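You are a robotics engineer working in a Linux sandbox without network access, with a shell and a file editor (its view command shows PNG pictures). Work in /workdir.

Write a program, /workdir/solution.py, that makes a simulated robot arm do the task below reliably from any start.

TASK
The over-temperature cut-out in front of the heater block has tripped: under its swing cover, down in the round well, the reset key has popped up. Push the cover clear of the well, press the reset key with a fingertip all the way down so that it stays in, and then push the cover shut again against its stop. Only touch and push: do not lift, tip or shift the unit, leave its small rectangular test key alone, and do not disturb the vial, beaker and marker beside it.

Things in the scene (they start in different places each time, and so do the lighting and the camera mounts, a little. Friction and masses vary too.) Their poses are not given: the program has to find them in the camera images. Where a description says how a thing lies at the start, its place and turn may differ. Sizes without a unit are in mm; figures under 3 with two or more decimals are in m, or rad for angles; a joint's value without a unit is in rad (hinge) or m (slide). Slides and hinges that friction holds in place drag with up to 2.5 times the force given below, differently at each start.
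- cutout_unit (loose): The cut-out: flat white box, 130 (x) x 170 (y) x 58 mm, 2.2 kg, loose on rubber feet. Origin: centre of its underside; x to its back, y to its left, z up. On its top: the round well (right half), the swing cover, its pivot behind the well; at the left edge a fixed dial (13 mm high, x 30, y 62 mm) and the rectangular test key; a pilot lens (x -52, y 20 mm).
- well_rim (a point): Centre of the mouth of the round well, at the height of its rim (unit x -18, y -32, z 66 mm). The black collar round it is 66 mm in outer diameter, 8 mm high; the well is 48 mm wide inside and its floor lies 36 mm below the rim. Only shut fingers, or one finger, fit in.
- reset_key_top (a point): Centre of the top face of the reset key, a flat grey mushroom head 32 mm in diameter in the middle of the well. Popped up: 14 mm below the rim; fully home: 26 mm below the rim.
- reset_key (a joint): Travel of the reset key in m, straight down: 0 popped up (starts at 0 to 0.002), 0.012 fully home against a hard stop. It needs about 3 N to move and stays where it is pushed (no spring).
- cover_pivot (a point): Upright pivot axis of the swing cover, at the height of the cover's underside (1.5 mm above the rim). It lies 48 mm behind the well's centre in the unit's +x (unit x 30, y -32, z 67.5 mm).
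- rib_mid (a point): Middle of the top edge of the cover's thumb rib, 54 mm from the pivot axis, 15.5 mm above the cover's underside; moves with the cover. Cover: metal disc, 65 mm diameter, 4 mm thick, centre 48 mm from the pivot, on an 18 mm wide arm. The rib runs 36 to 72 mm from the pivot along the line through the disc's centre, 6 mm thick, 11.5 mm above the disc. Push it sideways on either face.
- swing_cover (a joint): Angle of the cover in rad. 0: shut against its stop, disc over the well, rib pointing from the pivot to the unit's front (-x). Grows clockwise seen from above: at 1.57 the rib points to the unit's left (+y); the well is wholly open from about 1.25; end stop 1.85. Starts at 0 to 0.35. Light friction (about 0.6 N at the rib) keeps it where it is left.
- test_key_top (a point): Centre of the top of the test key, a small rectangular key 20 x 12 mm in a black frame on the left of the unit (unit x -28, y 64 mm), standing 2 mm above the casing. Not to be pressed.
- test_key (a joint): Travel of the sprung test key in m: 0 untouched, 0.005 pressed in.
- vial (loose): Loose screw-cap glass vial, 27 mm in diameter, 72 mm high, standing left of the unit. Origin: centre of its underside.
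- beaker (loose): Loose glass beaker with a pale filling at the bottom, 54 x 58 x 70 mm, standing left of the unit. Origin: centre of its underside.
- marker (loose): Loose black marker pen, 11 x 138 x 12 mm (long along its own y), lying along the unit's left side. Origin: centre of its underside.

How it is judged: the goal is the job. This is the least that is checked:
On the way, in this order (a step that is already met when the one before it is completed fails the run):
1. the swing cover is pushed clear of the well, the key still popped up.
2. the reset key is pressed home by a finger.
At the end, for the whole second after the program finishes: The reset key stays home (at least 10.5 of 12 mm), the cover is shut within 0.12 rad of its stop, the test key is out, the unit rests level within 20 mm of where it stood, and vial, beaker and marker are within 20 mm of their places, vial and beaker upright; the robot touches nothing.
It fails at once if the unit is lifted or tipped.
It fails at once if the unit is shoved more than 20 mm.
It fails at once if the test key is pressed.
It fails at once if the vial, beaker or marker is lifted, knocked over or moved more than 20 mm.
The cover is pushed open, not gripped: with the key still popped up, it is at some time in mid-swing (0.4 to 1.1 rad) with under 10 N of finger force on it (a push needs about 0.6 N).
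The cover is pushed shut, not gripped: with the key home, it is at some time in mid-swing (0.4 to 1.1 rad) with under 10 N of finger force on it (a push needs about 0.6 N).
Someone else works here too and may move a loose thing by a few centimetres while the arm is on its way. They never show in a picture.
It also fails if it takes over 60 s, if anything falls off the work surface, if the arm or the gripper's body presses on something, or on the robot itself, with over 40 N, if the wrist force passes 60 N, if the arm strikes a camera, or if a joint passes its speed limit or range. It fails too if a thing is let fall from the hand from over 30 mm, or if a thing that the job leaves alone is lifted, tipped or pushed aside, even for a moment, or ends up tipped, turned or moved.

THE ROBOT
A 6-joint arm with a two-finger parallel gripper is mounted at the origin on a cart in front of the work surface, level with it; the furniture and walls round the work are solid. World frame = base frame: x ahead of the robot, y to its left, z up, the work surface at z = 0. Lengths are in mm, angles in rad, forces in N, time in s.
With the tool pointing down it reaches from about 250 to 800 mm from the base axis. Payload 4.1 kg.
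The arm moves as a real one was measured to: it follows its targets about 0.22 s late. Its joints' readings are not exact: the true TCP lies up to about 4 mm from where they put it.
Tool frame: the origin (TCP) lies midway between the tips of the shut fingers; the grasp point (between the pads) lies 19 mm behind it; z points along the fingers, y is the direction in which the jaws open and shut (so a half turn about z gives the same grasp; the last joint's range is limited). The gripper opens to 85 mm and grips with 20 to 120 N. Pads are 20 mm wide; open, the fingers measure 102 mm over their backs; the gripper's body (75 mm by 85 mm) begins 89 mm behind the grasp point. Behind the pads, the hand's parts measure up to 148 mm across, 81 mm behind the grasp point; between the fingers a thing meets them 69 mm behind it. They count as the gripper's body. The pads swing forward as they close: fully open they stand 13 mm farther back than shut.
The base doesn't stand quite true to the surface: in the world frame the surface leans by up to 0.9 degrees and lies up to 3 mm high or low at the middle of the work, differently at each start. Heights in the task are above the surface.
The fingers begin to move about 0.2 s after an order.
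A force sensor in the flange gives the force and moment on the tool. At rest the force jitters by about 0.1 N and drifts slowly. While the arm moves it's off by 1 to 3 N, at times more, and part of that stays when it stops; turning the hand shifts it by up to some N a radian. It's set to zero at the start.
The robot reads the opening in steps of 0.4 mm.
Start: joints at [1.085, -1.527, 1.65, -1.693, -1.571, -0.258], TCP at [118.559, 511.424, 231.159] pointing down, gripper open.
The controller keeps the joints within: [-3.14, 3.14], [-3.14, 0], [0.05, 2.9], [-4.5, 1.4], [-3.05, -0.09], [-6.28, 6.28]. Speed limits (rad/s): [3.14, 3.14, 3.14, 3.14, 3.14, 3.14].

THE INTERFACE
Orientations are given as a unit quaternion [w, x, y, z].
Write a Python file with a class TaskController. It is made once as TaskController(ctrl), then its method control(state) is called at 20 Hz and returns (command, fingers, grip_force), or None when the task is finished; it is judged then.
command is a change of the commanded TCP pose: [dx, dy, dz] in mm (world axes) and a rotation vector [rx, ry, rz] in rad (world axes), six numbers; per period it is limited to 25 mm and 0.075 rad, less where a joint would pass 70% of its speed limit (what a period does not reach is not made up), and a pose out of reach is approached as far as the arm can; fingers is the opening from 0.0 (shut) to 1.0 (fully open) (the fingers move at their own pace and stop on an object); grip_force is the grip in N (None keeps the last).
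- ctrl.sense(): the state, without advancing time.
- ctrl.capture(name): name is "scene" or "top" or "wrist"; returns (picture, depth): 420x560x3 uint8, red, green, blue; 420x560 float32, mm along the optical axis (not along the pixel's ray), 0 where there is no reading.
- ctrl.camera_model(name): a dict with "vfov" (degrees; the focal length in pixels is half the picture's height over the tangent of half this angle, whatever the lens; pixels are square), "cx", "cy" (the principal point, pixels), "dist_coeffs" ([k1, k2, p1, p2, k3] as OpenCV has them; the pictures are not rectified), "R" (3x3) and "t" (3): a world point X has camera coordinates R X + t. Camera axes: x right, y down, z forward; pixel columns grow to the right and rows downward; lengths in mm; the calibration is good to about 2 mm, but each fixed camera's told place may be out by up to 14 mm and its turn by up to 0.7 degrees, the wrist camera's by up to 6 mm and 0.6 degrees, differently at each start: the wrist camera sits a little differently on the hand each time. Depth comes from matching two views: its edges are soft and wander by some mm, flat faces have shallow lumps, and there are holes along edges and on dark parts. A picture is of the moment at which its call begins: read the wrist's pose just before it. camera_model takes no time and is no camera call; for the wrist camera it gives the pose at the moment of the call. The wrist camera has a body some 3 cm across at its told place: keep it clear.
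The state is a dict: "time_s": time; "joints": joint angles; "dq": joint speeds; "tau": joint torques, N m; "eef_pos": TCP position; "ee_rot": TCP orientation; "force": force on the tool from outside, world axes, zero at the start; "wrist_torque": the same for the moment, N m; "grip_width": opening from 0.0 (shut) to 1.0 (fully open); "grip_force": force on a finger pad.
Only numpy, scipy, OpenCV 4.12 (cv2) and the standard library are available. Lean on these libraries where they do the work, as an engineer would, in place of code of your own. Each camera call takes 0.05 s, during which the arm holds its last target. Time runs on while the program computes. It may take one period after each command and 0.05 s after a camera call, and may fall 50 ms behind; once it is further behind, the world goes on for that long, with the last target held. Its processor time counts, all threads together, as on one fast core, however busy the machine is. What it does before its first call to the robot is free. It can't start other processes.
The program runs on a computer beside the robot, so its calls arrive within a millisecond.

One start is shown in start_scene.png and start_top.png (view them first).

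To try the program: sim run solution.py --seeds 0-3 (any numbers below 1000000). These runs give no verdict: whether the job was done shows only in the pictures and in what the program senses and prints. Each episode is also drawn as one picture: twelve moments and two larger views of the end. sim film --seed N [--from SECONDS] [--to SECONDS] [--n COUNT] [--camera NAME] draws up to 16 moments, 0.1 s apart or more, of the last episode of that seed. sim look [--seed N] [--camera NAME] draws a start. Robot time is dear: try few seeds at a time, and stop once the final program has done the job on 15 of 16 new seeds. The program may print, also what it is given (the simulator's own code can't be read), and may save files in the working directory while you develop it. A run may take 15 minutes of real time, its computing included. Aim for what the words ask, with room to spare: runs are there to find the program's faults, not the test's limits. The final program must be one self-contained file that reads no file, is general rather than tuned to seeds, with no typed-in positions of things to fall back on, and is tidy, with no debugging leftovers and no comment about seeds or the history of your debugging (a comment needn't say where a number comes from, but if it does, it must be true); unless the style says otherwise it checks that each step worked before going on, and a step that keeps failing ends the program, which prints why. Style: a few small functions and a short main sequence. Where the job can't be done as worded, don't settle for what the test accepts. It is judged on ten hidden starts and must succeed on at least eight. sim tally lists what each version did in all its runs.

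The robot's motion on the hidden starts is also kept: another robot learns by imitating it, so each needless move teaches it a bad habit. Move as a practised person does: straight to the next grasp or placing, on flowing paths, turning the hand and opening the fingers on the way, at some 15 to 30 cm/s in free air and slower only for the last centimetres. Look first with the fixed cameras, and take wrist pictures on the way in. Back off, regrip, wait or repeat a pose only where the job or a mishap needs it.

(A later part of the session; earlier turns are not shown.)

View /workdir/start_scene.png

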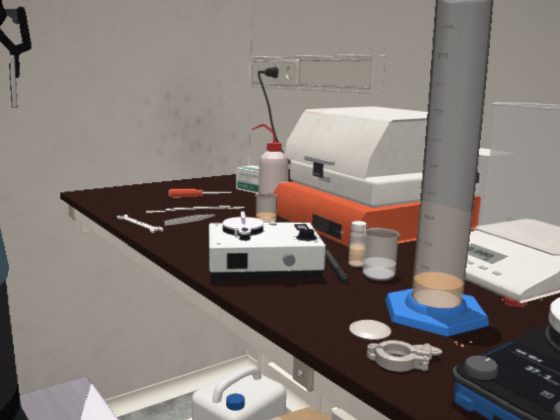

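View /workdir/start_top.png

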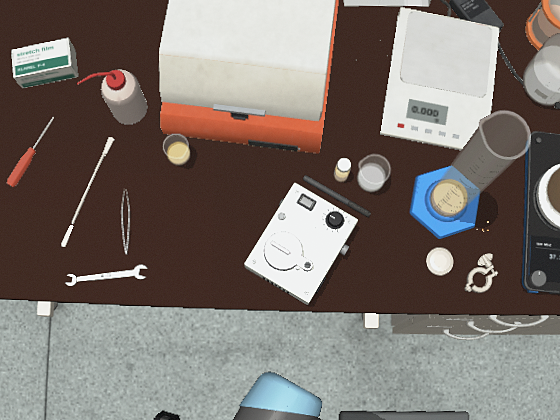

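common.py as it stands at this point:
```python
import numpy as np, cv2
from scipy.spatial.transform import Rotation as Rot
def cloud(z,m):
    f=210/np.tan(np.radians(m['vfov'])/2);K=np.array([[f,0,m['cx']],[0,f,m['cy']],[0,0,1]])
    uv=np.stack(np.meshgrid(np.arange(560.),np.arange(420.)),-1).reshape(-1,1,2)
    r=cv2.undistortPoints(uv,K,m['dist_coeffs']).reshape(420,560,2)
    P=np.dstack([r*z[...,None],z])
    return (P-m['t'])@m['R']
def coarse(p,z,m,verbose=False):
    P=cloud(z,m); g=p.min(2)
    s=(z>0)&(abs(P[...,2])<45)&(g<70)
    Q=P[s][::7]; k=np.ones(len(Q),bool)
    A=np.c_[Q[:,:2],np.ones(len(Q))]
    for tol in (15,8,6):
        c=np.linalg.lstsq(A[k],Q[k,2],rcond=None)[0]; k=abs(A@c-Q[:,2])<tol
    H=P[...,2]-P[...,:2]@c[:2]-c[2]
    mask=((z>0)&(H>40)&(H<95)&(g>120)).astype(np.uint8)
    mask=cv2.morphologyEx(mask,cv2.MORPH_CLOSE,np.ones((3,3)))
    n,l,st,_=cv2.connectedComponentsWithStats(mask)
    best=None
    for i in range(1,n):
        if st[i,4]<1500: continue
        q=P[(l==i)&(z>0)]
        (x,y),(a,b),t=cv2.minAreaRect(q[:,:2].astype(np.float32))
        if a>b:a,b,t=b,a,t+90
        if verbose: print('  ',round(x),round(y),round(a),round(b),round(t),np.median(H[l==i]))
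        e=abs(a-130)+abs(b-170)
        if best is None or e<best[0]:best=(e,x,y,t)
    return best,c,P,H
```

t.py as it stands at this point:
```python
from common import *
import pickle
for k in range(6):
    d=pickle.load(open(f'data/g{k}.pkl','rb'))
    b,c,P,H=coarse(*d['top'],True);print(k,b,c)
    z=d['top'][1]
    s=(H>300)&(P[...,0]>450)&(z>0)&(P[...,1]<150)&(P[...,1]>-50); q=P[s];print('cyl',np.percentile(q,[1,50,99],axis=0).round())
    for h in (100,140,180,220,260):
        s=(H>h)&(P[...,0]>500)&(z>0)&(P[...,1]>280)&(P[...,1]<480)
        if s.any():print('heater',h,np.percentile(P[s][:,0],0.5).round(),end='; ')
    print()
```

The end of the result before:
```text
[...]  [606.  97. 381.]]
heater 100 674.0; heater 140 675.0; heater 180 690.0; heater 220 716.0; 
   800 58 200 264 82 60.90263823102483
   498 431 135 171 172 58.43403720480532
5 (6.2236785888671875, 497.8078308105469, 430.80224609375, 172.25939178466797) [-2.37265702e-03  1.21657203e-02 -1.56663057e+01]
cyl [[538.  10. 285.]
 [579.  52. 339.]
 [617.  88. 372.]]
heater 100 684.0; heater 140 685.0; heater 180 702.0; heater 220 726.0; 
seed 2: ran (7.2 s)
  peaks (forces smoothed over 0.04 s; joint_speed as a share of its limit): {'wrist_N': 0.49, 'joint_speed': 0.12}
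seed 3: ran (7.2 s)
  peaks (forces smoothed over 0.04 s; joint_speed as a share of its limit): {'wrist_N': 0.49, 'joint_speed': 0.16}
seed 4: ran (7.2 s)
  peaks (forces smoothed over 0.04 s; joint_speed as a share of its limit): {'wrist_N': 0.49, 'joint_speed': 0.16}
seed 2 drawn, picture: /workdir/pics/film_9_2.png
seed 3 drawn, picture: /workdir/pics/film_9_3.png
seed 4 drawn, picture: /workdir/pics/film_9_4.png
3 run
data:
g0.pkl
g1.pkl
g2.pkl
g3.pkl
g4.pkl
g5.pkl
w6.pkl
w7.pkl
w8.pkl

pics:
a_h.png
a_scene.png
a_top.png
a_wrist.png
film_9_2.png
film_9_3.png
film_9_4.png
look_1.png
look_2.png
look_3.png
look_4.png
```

```bash
cd /workdir; cat > t.py <<'E'
from common import *
import pickle
A=[];B=[]
for k in (6,7,8):
    d=pickle.load(open(f'data/w{k}.pkl','rb'))
    a=[];b=[]
    for i in (1,2,6):
        p,z,m,st=d['shots'][i];P=cloud(z,m);print(st['eef_pos'])
        h=cv2.applyColorMap(np.clip((P[...,2]-30)*3,0,255).astype(np.uint8),cv2.COLORMAP_TURBO);h[z==0]=0
        a.append(p[...,::-1]);b.append(h)
    A.append(np.hstack(a));B.append(np.hstack(b))
cv2.imwrite('pics/a.png',np.vstack(A));cv2.imwrite('pics/b.png',np.vstack(B))
for st,c in d['log'][::2]: print(round(st['time_s'],2),c.round(1),st['eef_pos'].round(1),st['force'].round(1),round(st['grip_width'],2),round(st['grip_force'],1))
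E
python3 t.py
```

View /workdir/pics/a.png

View /workdir/pics/b.png

View /workdir/pics/film_9_3.png

```text
[495.5413623  310.17583981 200.78922894]
[505.3615123  304.75464817 200.0046402 ]
[505.39347197 304.73990307 115.04366444]
[483.06855237 395.61887049 200.85746414]
[492.58565095 392.48300684 200.00449445]
[492.61783069 392.47418021 115.04128973]
[482.36935307 299.39060229 200.79798083]
[491.83811236 293.69153919 200.00836731]
[491.86622389 293.67229968 115.03455294]
0.0 [119.  511.2 231.1] [118.6 511.4 231.2] [0. 0. 0.] 1.0 0.0
0.2 [122.4 509.2 230.8] [118.6 511.4 231.2] [ 0.1 -0.  -0.2] 1.0 0.0
0.3 [129.  505.3 230.3] [119.3 511.  231.1] [ 0.2 -0.4  0.3] 1.0 0.0
0.4 [138.5 499.8 229.5] [121.9 509.5 230.9] [-0.3  0.7 -0.2] 0.84 0.0
0.5 [150.5 492.8 228.5] [127.  506.5 230.5] [0.3 1.1 0.2] 0.67 0.0
0.6 [164.8 484.4 227.3] [134.9 502.  229.8] [ 0.5  0.6 -0.3] 0.49 0.0
0.7 [181.1 474.9 225.9] [145.4 496.  228.9] [-0.3  0.9 -0.3] 0.32 0.0
0.8 [199.2 464.4 224.4] [158.3 488.6 227.9] [0.8 0.6 0.7] 0.14 0.0
0.9 [218.7 453.  222.8] [173.3 480.  226.6] [ 1.6  1.1 -0.4] 0.0 0.0
1.0 [239.3 441.  221.1] [190.3 470.2 225.2] [ 0.4  0.9 -0.3] 0.0 0.0
1.1 [260.8 428.5 219.3] [208.8 459.6 223.7] [0.4 0.7 0.6] 0.0 0.0
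1.2 [282.9 415.6 217.4] [228.6 448.2 222. ] [ 0.1  0.3 -0.9] 0.0 0.0
1.3 [305.2 402.5 215.6] [249.4 436.1 220.3] [0.2 0.9 0.6] 0.0 0.0
1.4 [327.6 389.5 213.7] [271.  423.7 218.5] [ 0.6  0.3 -0.6] 0.0 0.0
1.5 [349.6 376.6 211.9] [292.9 410.9 216.7] [ 1.1  0.1 -1.3] 0.0 0.0
1.6 [371.1 364.1 210.1] [315.1 398.  214.8] [0.  0.3 0.2] 0.0 0.0
1.7 [391.8 352.1 208.4] [337.1 385.2 213. ] [ 0.3  0.3 -0.8] 0.0 0.0
1.8 [411.2 340.7 206.7] [358.7 372.5 211.2] [ 0.7 -0.  -0. ] 0.0 0.0
1.9 [429.3 330.2 205.2] [379.6 360.3 209.5] [0.4 0.9 0.5] 0.0 0.0
2.0 [445.6 320.7 203.9] [399.5 348.6 207.8] [0.9 0.1 0.6] 0.0 0.0
2.1 [459.9 312.3 202.7] [418.1 337.6 206.3] [0.  0.  0.6] 0.0 0.0
2.2 [472.  305.3 201.7] [435.2 327.5 204.8] [0.5 0.9 0.2] 0.0 0.0
2.3 [481.4 299.8 200.9] [450.5 318.4 203.5] [ 0.1  0.3 -0.3] 0.0 0.0
2.4 [488.  295.9 200.3] [463.6 310.6 202.4] [ 1.   0.  -0.6] 0.0 0.0
2.5 [491.4 293.9 200. ] [474.3 304.2 201.5] [ 1.2  0.2 -0.5] 0.0 0.0
2.6 [491.9 293.7 200. ] [482.4 299.4 200.8] [0.1 0.7 0.1] 0.0 0.0
2.75 [491.9 293.7 200. ] [489.  295.4 200.2] [0.3 0.8 0.2] 0.0 0.0
2.85 [491.9 293.7 200. ] [490.7 294.4 200.1] [0.6 1.  0.2] 0.0 0.0
2.95 [491.9 293.7 200. ] [491.4 294.  200. ] [0.6 0.7 0. ] 0.0 0.0
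3.05 [491.9 293.7 200. ] [491.7 293.8 200. ] [ 0.2  0.5 -0. ] 0.0 0.0
3.15 [491.9 293.7 200. ] [491.8 293.7 200. ] [0.4 0.6 0.3] 0.0 0.0
3.25 [491.9 293.7 199. ] [491.8 293.7 200. ] [0.1 0.7 0.3] 0.0 0.0
3.4 [491.9 293.7 192.2] [491.9 293.7 199.9] [0.7 0.3 0.3] 0.0 0.0
3.5 [491.9 293.7 181.2] [492.  293.7 198.5] [1.1 0.5 0.5] 0.0 0.0
3.6 [491.9 293.7 168.8] [492.  293.7 193.7] [1.6 0.8 0.8] 0.0 0.0
3.7 [491.9 293.7 157.8] [492.1 293.7 185.3] [0.1 0.2 0.6] 0.0 0.0
3.8 [491.9 293.7 151. ] [492.1 293.7 174.9] [0.3 0.2 0.4] 0.0 0.0
3.9 [491.9 293.7 150. ] [492.  293.7 164.6] [ 0.3  0.9 -1.3] 0.0 0.0
4.05 [491.9 293.7 150. ] [491.9 293.7 154.6] [ 0.7  0.3 -0.6] 0.0 0.0
4.15 [491.9 293.7 150. ] [491.9 293.7 151.9] [ 0.3 -0.1  0.3] 0.0 0.0
4.25 [491.9 293.7 150. ] [491.9 293.7 150.8] [0.9 0.  0.5] 0.0 0.0
4.35 [491.9 293.7 150. ] [491.9 293.7 150.3] [ 0.5 -0.3  0.2] 0.0 0.0
4.45 [491.9 293.7 150. ] [491.9 293.7 150.1] [ 0.6 -0.   0.4] 0.0 0.0
4.55 [491.9 293.7 149.3] [491.9 293.7 150.1] [0.8 0.  0.4] 0.0 0.0
4.7 [491.9 293.7 144.5] [491.9 293.7 150. ] [ 1.  -0.4  0.5] 0.0 0.0
4.8 [491.9 293.7 136.8] [491.9 293.7 149. ] [ 0.7 -0.6  0.8] 0.0 0.0
4.9 [491.9 293.7 128.2] [491.9 293.7 145.5] [1.4 0.4 0.1] 0.0 0.0
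5.0 [491.9 293.7 120.5] [492.  293.7 139.7] [0.7 0.9 0.1] 0.0 0.0
5.1 [491.9 293.7 115.7] [492.  293.7 132.4] [ 0.7  1.2 -0.3] 0.0 0.0
5.2 [491.9 293.7 115. ] [491.9 293.7 125.2] [0.9 0.1 0.1] 0.0 0.0
5.35 [491.9 293.7 115. ] [491.9 293.7 118.3] [ 0.4 -0.  -0.3] 0.0 0.0
5.45 [491.9 293.7 115. ] [491.8 293.7 116.3] [ 0.4  0.9 -0.4] 0.0 0.0
5.55 [491.9 293.7 115. ] [491.9 293.7 115.6] [0.6 0.5 0.4] 0.0 0.0
5.65 [491.9 293.7 115. ] [491.9 293.7 115.2] [ 0.9  0.6 -0.2] 0.0 0.0
5.75 [491.9 293.7 115. ] [491.9 293.7 115.1] [ 0.6  0.7 -0.1] 0.0 0.0
```

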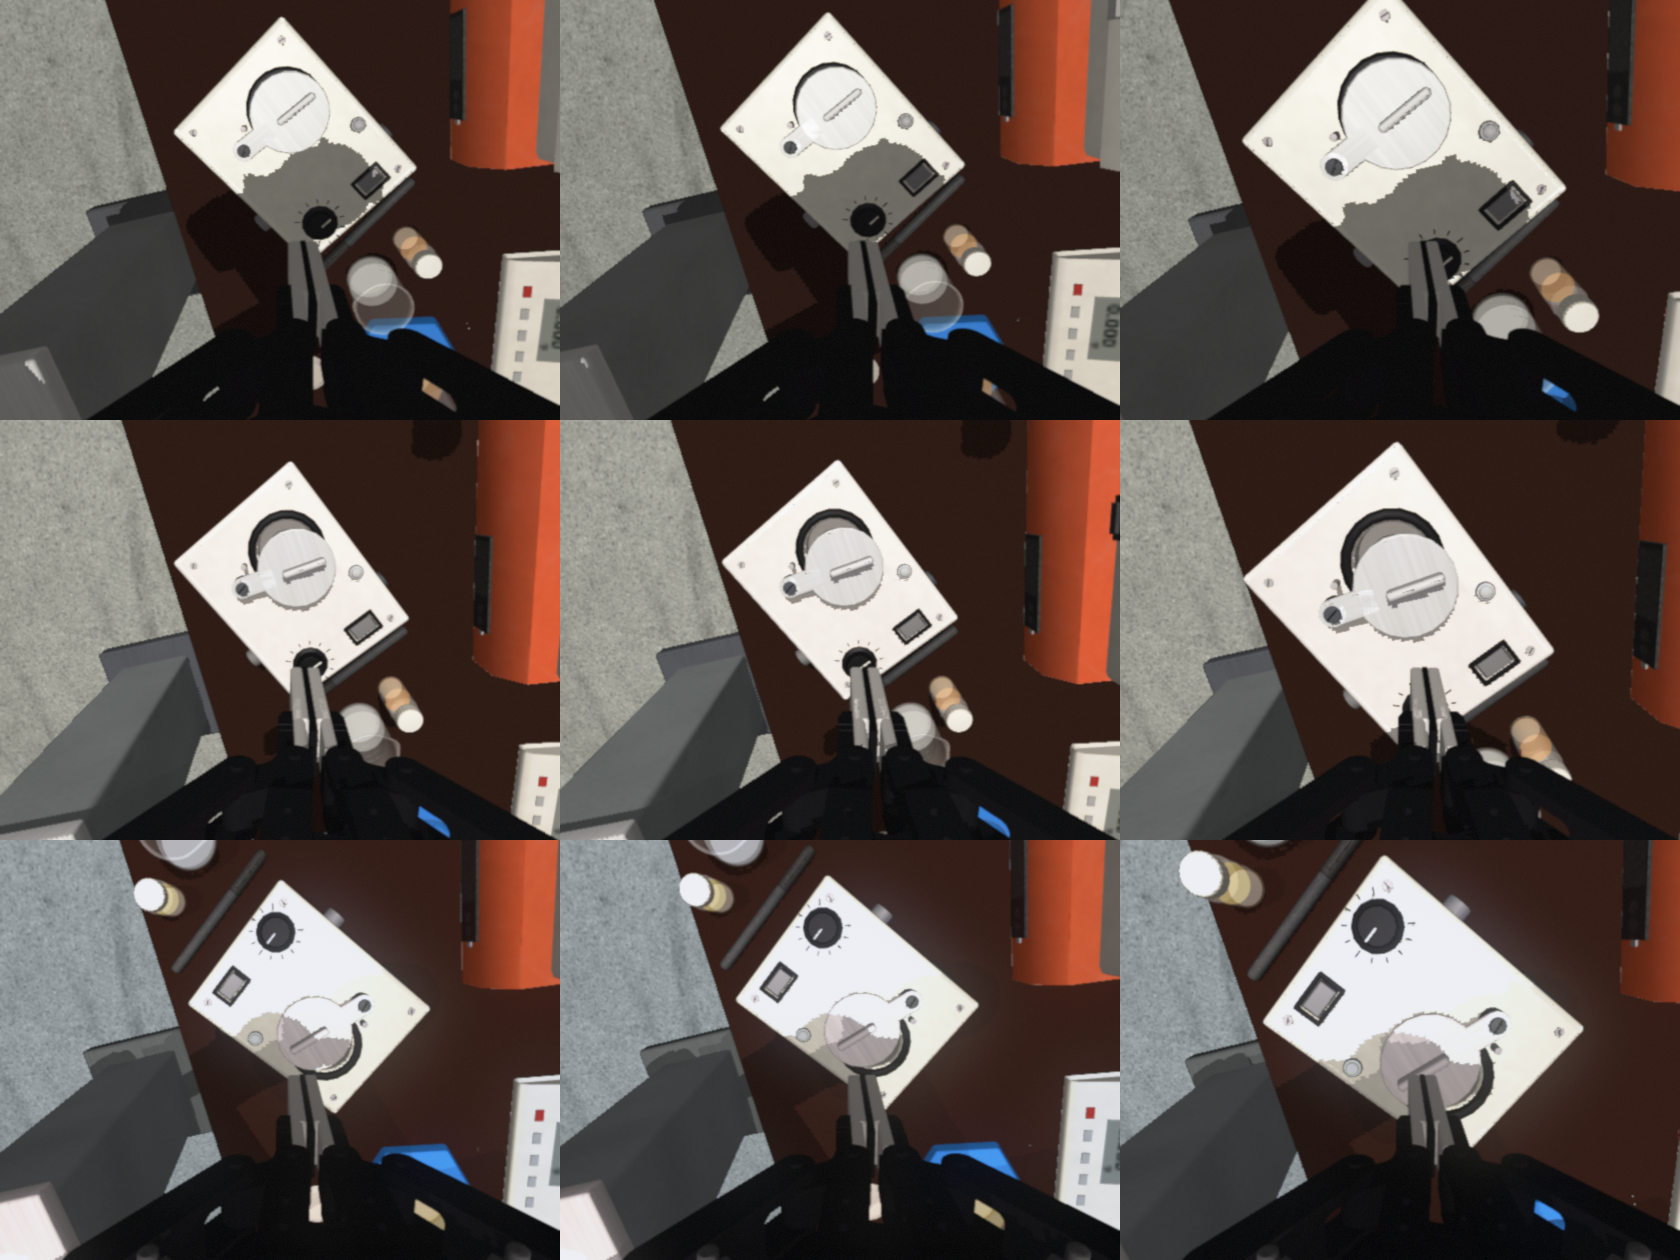

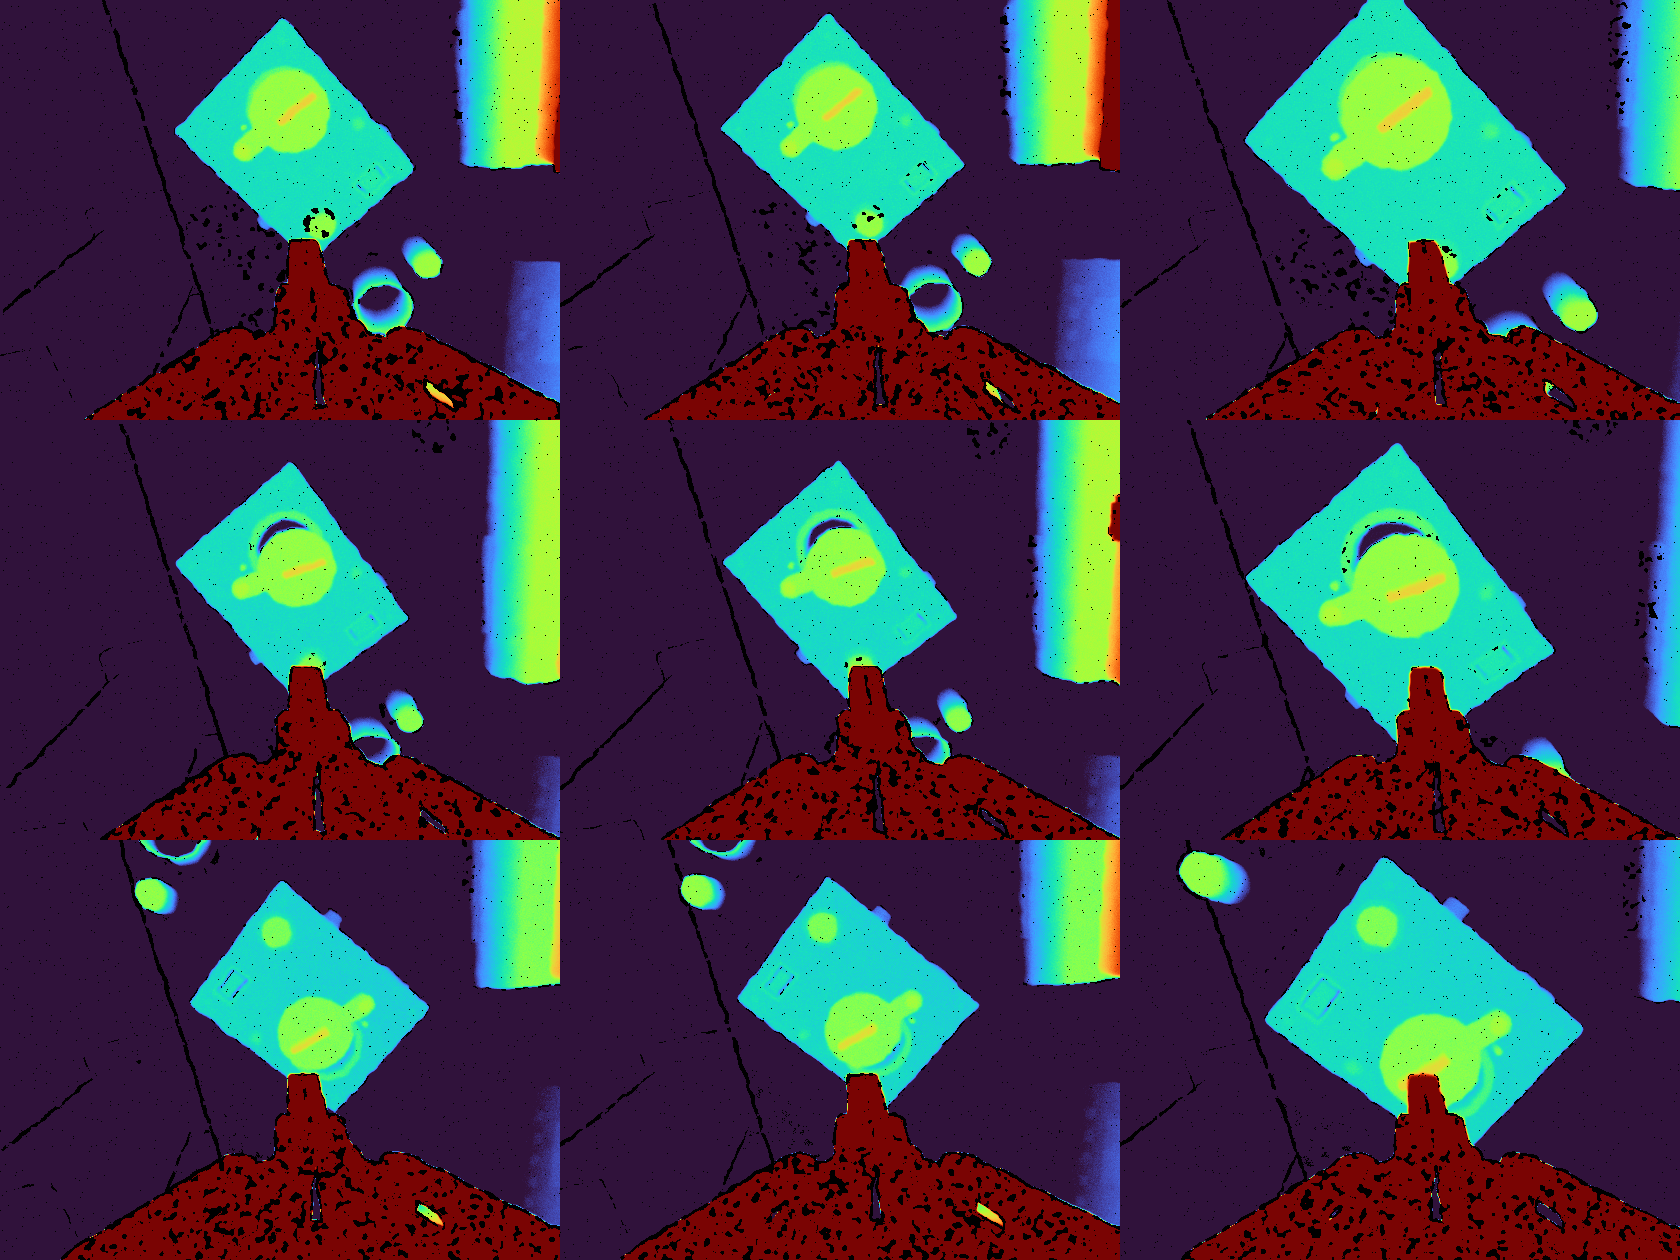

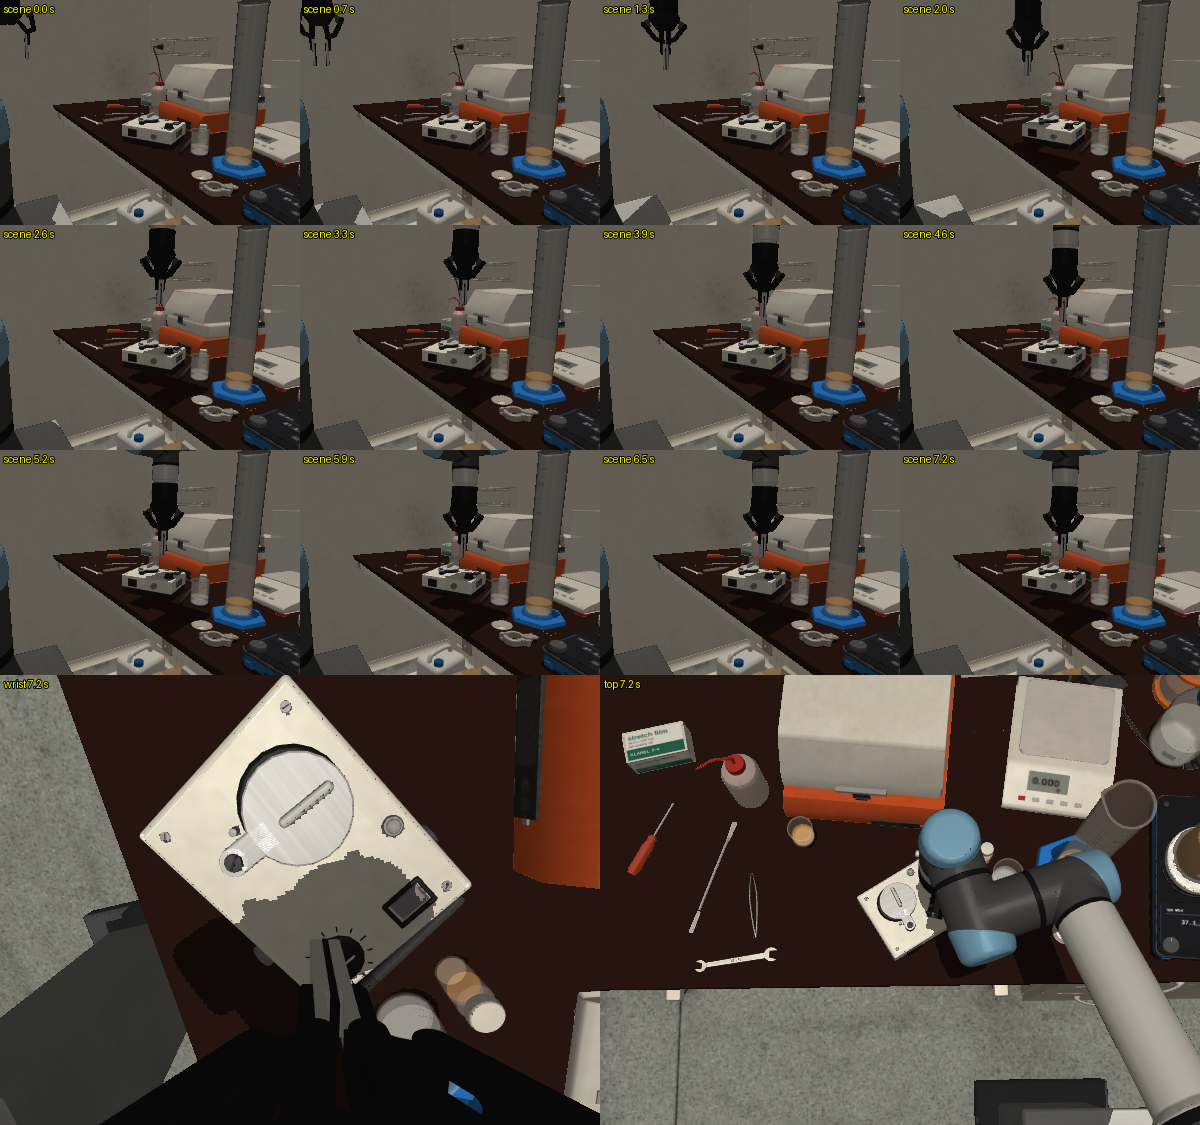

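```bash
cd /workdir; cat > t.py <<'E'
from common import *
import pickle
np.set_printoptions(suppress=True,precision=2,linewidth=160)
ims=[]
for k in (6,7,8):
    d=pickle.load(open(f'data/w{k}.pkl','rb'))
    row=[]
    for i in range(0,7):
        p,z,m,st=d['shots'][i];P=cloud(z,m)
        R=Rot.from_quat(st['ee_rot'],scalar_first=True).as_matrix()
        T=(P-st['eef_pos'])@R
        if i==0:
            print('cam in tool',(-m['R'].T@m['t']-st['eef_pos'])@R)
            s=(z>0)&(abs(T[...,1])<70)&(abs(T[...,0])<30)&(T[...,2]>-40)&(T[...,2]<15)
            for sg in (1,-1):
                q=T[s&(T[...,1]*sg>0)];print(' open',np.percentile(q,[2,50,98],axis=0).T.ravel())
            continue
        s=(z>0)&(abs(T[...,1])<25)&(abs(T[...,0])<25)&(T[...,2]>-30)&(T[...,2]<15)
        q=T[s]
        c=(z>0)&(abs(P[...,2]-58)<8)&(p.min(2)>150)&(abs(P[...,0]-st['eef_pos'][0])<110)&(abs(P[...,1]-st['eef_pos'][1]-20)<110)
        Q=P[c];A=np.c_[Q[:,:2]-Q[:,:2].mean(0),np.ones(len(Q))];kk=np.ones(len(Q),bool)
        for tol in (3,2,1.5):
            co=np.linalg.lstsq(A[kk],Q[kk,2],rcond=None)[0];kk=abs(A@co-Q[:,2])<tol
        print(k,i,len(q),np.percentile(q,[2,50,98],axis=0).T.ravel(),'plane',co*[57,57,1],np.std((A@co-Q[:,2])[kk]).round(2), np.array(cv2.minAreaRect(Q[kk,:2].astype('f'))[0]),np.array(cv2.minAreaRect(Q[kk,:2].astype('f'))[1]))
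        if i in(2,6):
            s=(z>0)&(abs(T[...,1])<45)&(abs(T[...,0])<45)&(T[...,2]>-70)&(T[...,2]<15);q=T[s]
            for ax in (0,1):
                im=np.zeros((450,400,3),np.uint8)
                for g in range(-40,41,10):cv2.line(im,(200+g*5,0),(200+g*5,450),(60,60,60) if g else (0,0,200))
                for g in range(-70,11,10):cv2.line(im,(0,360+g*5),(400,360+g*5),(60,60,60) if g else (0,0,200))
                im[np.clip((360+q[:,2]*5).astype(int),0,449),np.clip((200+q[:,ax]*5).astype(int),0,399)]=255
                row.append(im)
    ims.append(np.hstack(row))
cv2.imwrite('pics/a.png',np.vstack(ims))
E
python3 t.py
```

View /workdir/pics/a.png

```text
cam in tool [  84.61  -12.28 -188.48]
 open [-17.75   3.71  11.28  42.55  43.51  63.1  -39.57 -29.75   1.58]
 open [-23.64   7.07  10.43 -58.91 -44.41 -41.82 -39.69 -29.51   7.16]
6 1 696 [ -6.95  10.27  11.16  -7.04  -0.02  11.41 -29.17 -17.18   9.35] plane [ 0.43  0.25 57.79] 0.69 [506.33 343.94] [127.9  166.73]
6 2 682 [-11.65  10.32  11.31  -7.03  -0.31  12.58 -29.65 -19.12   6.66] plane [ 0.42  0.2  57.93] 0.68 [506.16 343.91] [127.84 166.3 ]
6 3 697 [-11.45  10.3   11.13  -7.17  -0.45  14.88 -29.38 -17.57   8.22] plane [ 0.44  0.18 57.96] 0.66 [506.76 343.8 ] [127.7  167.29]
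6 4 693 [-12.52  10.17  11.08  -7.25  -0.36  11.43 -29.53 -17.1   10.53] plane [ 0.44  0.15 58.06] 0.66 [506.57 344.29] [127.47 167.14]
6 5 717 [-11.26  10.11  11.27  -7.32  -0.22   9.85 -29.45 -17.48  10.15] plane [ 0.41  0.19 58.04] 0.64 [506.75 344.01] [127.61 167.05]
6 6 703 [-14.48  10.23  11.   -11.27  -0.31  13.76 -29.49 -18.09  10.13] plane [ 0.43  0.17 58.14] 0.64 [506.92 344.07] [127.83 166.87]
cam in tool [  84.61  -12.28 -188.48]
 open [-20.73  -0.26   5.8   43.21  44.28  54.48 -39.54 -28.12  -1.92]
 open [-21.77   2.93   6.29 -59.3  -43.23 -41.26 -39.54 -28.32   2.04]
7 1 819 [-14.66   5.22   6.14  -6.53   1.02  13.71 -29.58 -17.54   4.18] plane [ 0.33  0.56 56.95] 0.67 [487.63 411.54] [127.34 167.31]
7 2 795 [-15.93   5.27   6.02  -8.91   0.06  11.48 -29.44 -15.99   8.75] plane [ 0.36  0.57 56.97] 0.67 [487.23 411.51] [128.41 167.33]
7 3 867 [-14.97   5.15   6.    -6.3    0.87  12.59 -29.49 -16.91   5.97] plane [ 0.34  0.57 57.05] 0.66 [487.6  411.46] [127.3  167.89]
7 4 813 [-17.06   5.14   6.15 -11.37   0.58  12.48 -29.57 -16.93   9.1 ] plane [ 0.33  0.56 57.14] 0.65 [487.45 411.38] [128.38 167.4 ]
7 5 882 [-19.21   5.23   6.11  -9.18   0.74  10.63 -29.45 -16.33   7.71] plane [ 0.31  0.56 57.21] 0.64 [487.18 411.62] [128.02 167.38]
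7 6 854 [-16.4    5.15   6.03  -6.76   0.74  17.06 -29.35 -15.82  10.09] plane [ 0.31  0.55 57.33] 0.64 [487.06 411.47] [128.31 168.32]
cam in tool [  84.61  -12.28 -188.48]
 open [-16.18   5.4   11.89  42.67  43.54  59.75 -39.51 -26.87  -0.21]
 open [-15.2    7.82  11.43 -59.61 -43.86 -42.42 -39.39 -26.31   1.23]
8 1 847 [ -6.37  10.74  11.67  -9.59  -0.06  11.83 -29.57 -14.64  11.82] plane [-0.84 -0.29 55.63] 0.68 [478.13 345.66] [128.24 242.13]
8 2 859 [ -4.87  10.85  11.64  -7.86  -0.16  11.01 -29.52 -15.28   6.86] plane [-0.82 -0.34 55.71] 0.68 [483.1  339.87] [127.39 227.2 ]
8 3 881 [ -7.61  10.76  11.59  -7.29  -0.3    9.52 -29.45 -15.14   8.03] plane [-0.83 -0.34 55.79] 0.67 [483.52 340.1 ] [127.76 228.1 ]
8 4 892 [ -8.32  10.67  11.44  -7.22  -0.29  12.09 -29.54 -14.01   9.38] plane [-0.85 -0.32 55.92] 0.66 [502.39 316.64] [127.59 167.72]
8 5 910 [ -8.24  10.82  11.68  -7.49  -0.33  10.28 -29.51 -14.82  11.58] plane [-0.86 -0.32 55.96] 0.65 [502.03 316.72] [128.09 168.35]
8 6 920 [ -7.89  10.71  11.5   -7.12  -0.54  11.97 -29.2  -13.86  11.25] plane [-0.85 -0.31 56.05] 0.64 [502.4  316.64] [127.99 168.12]
```

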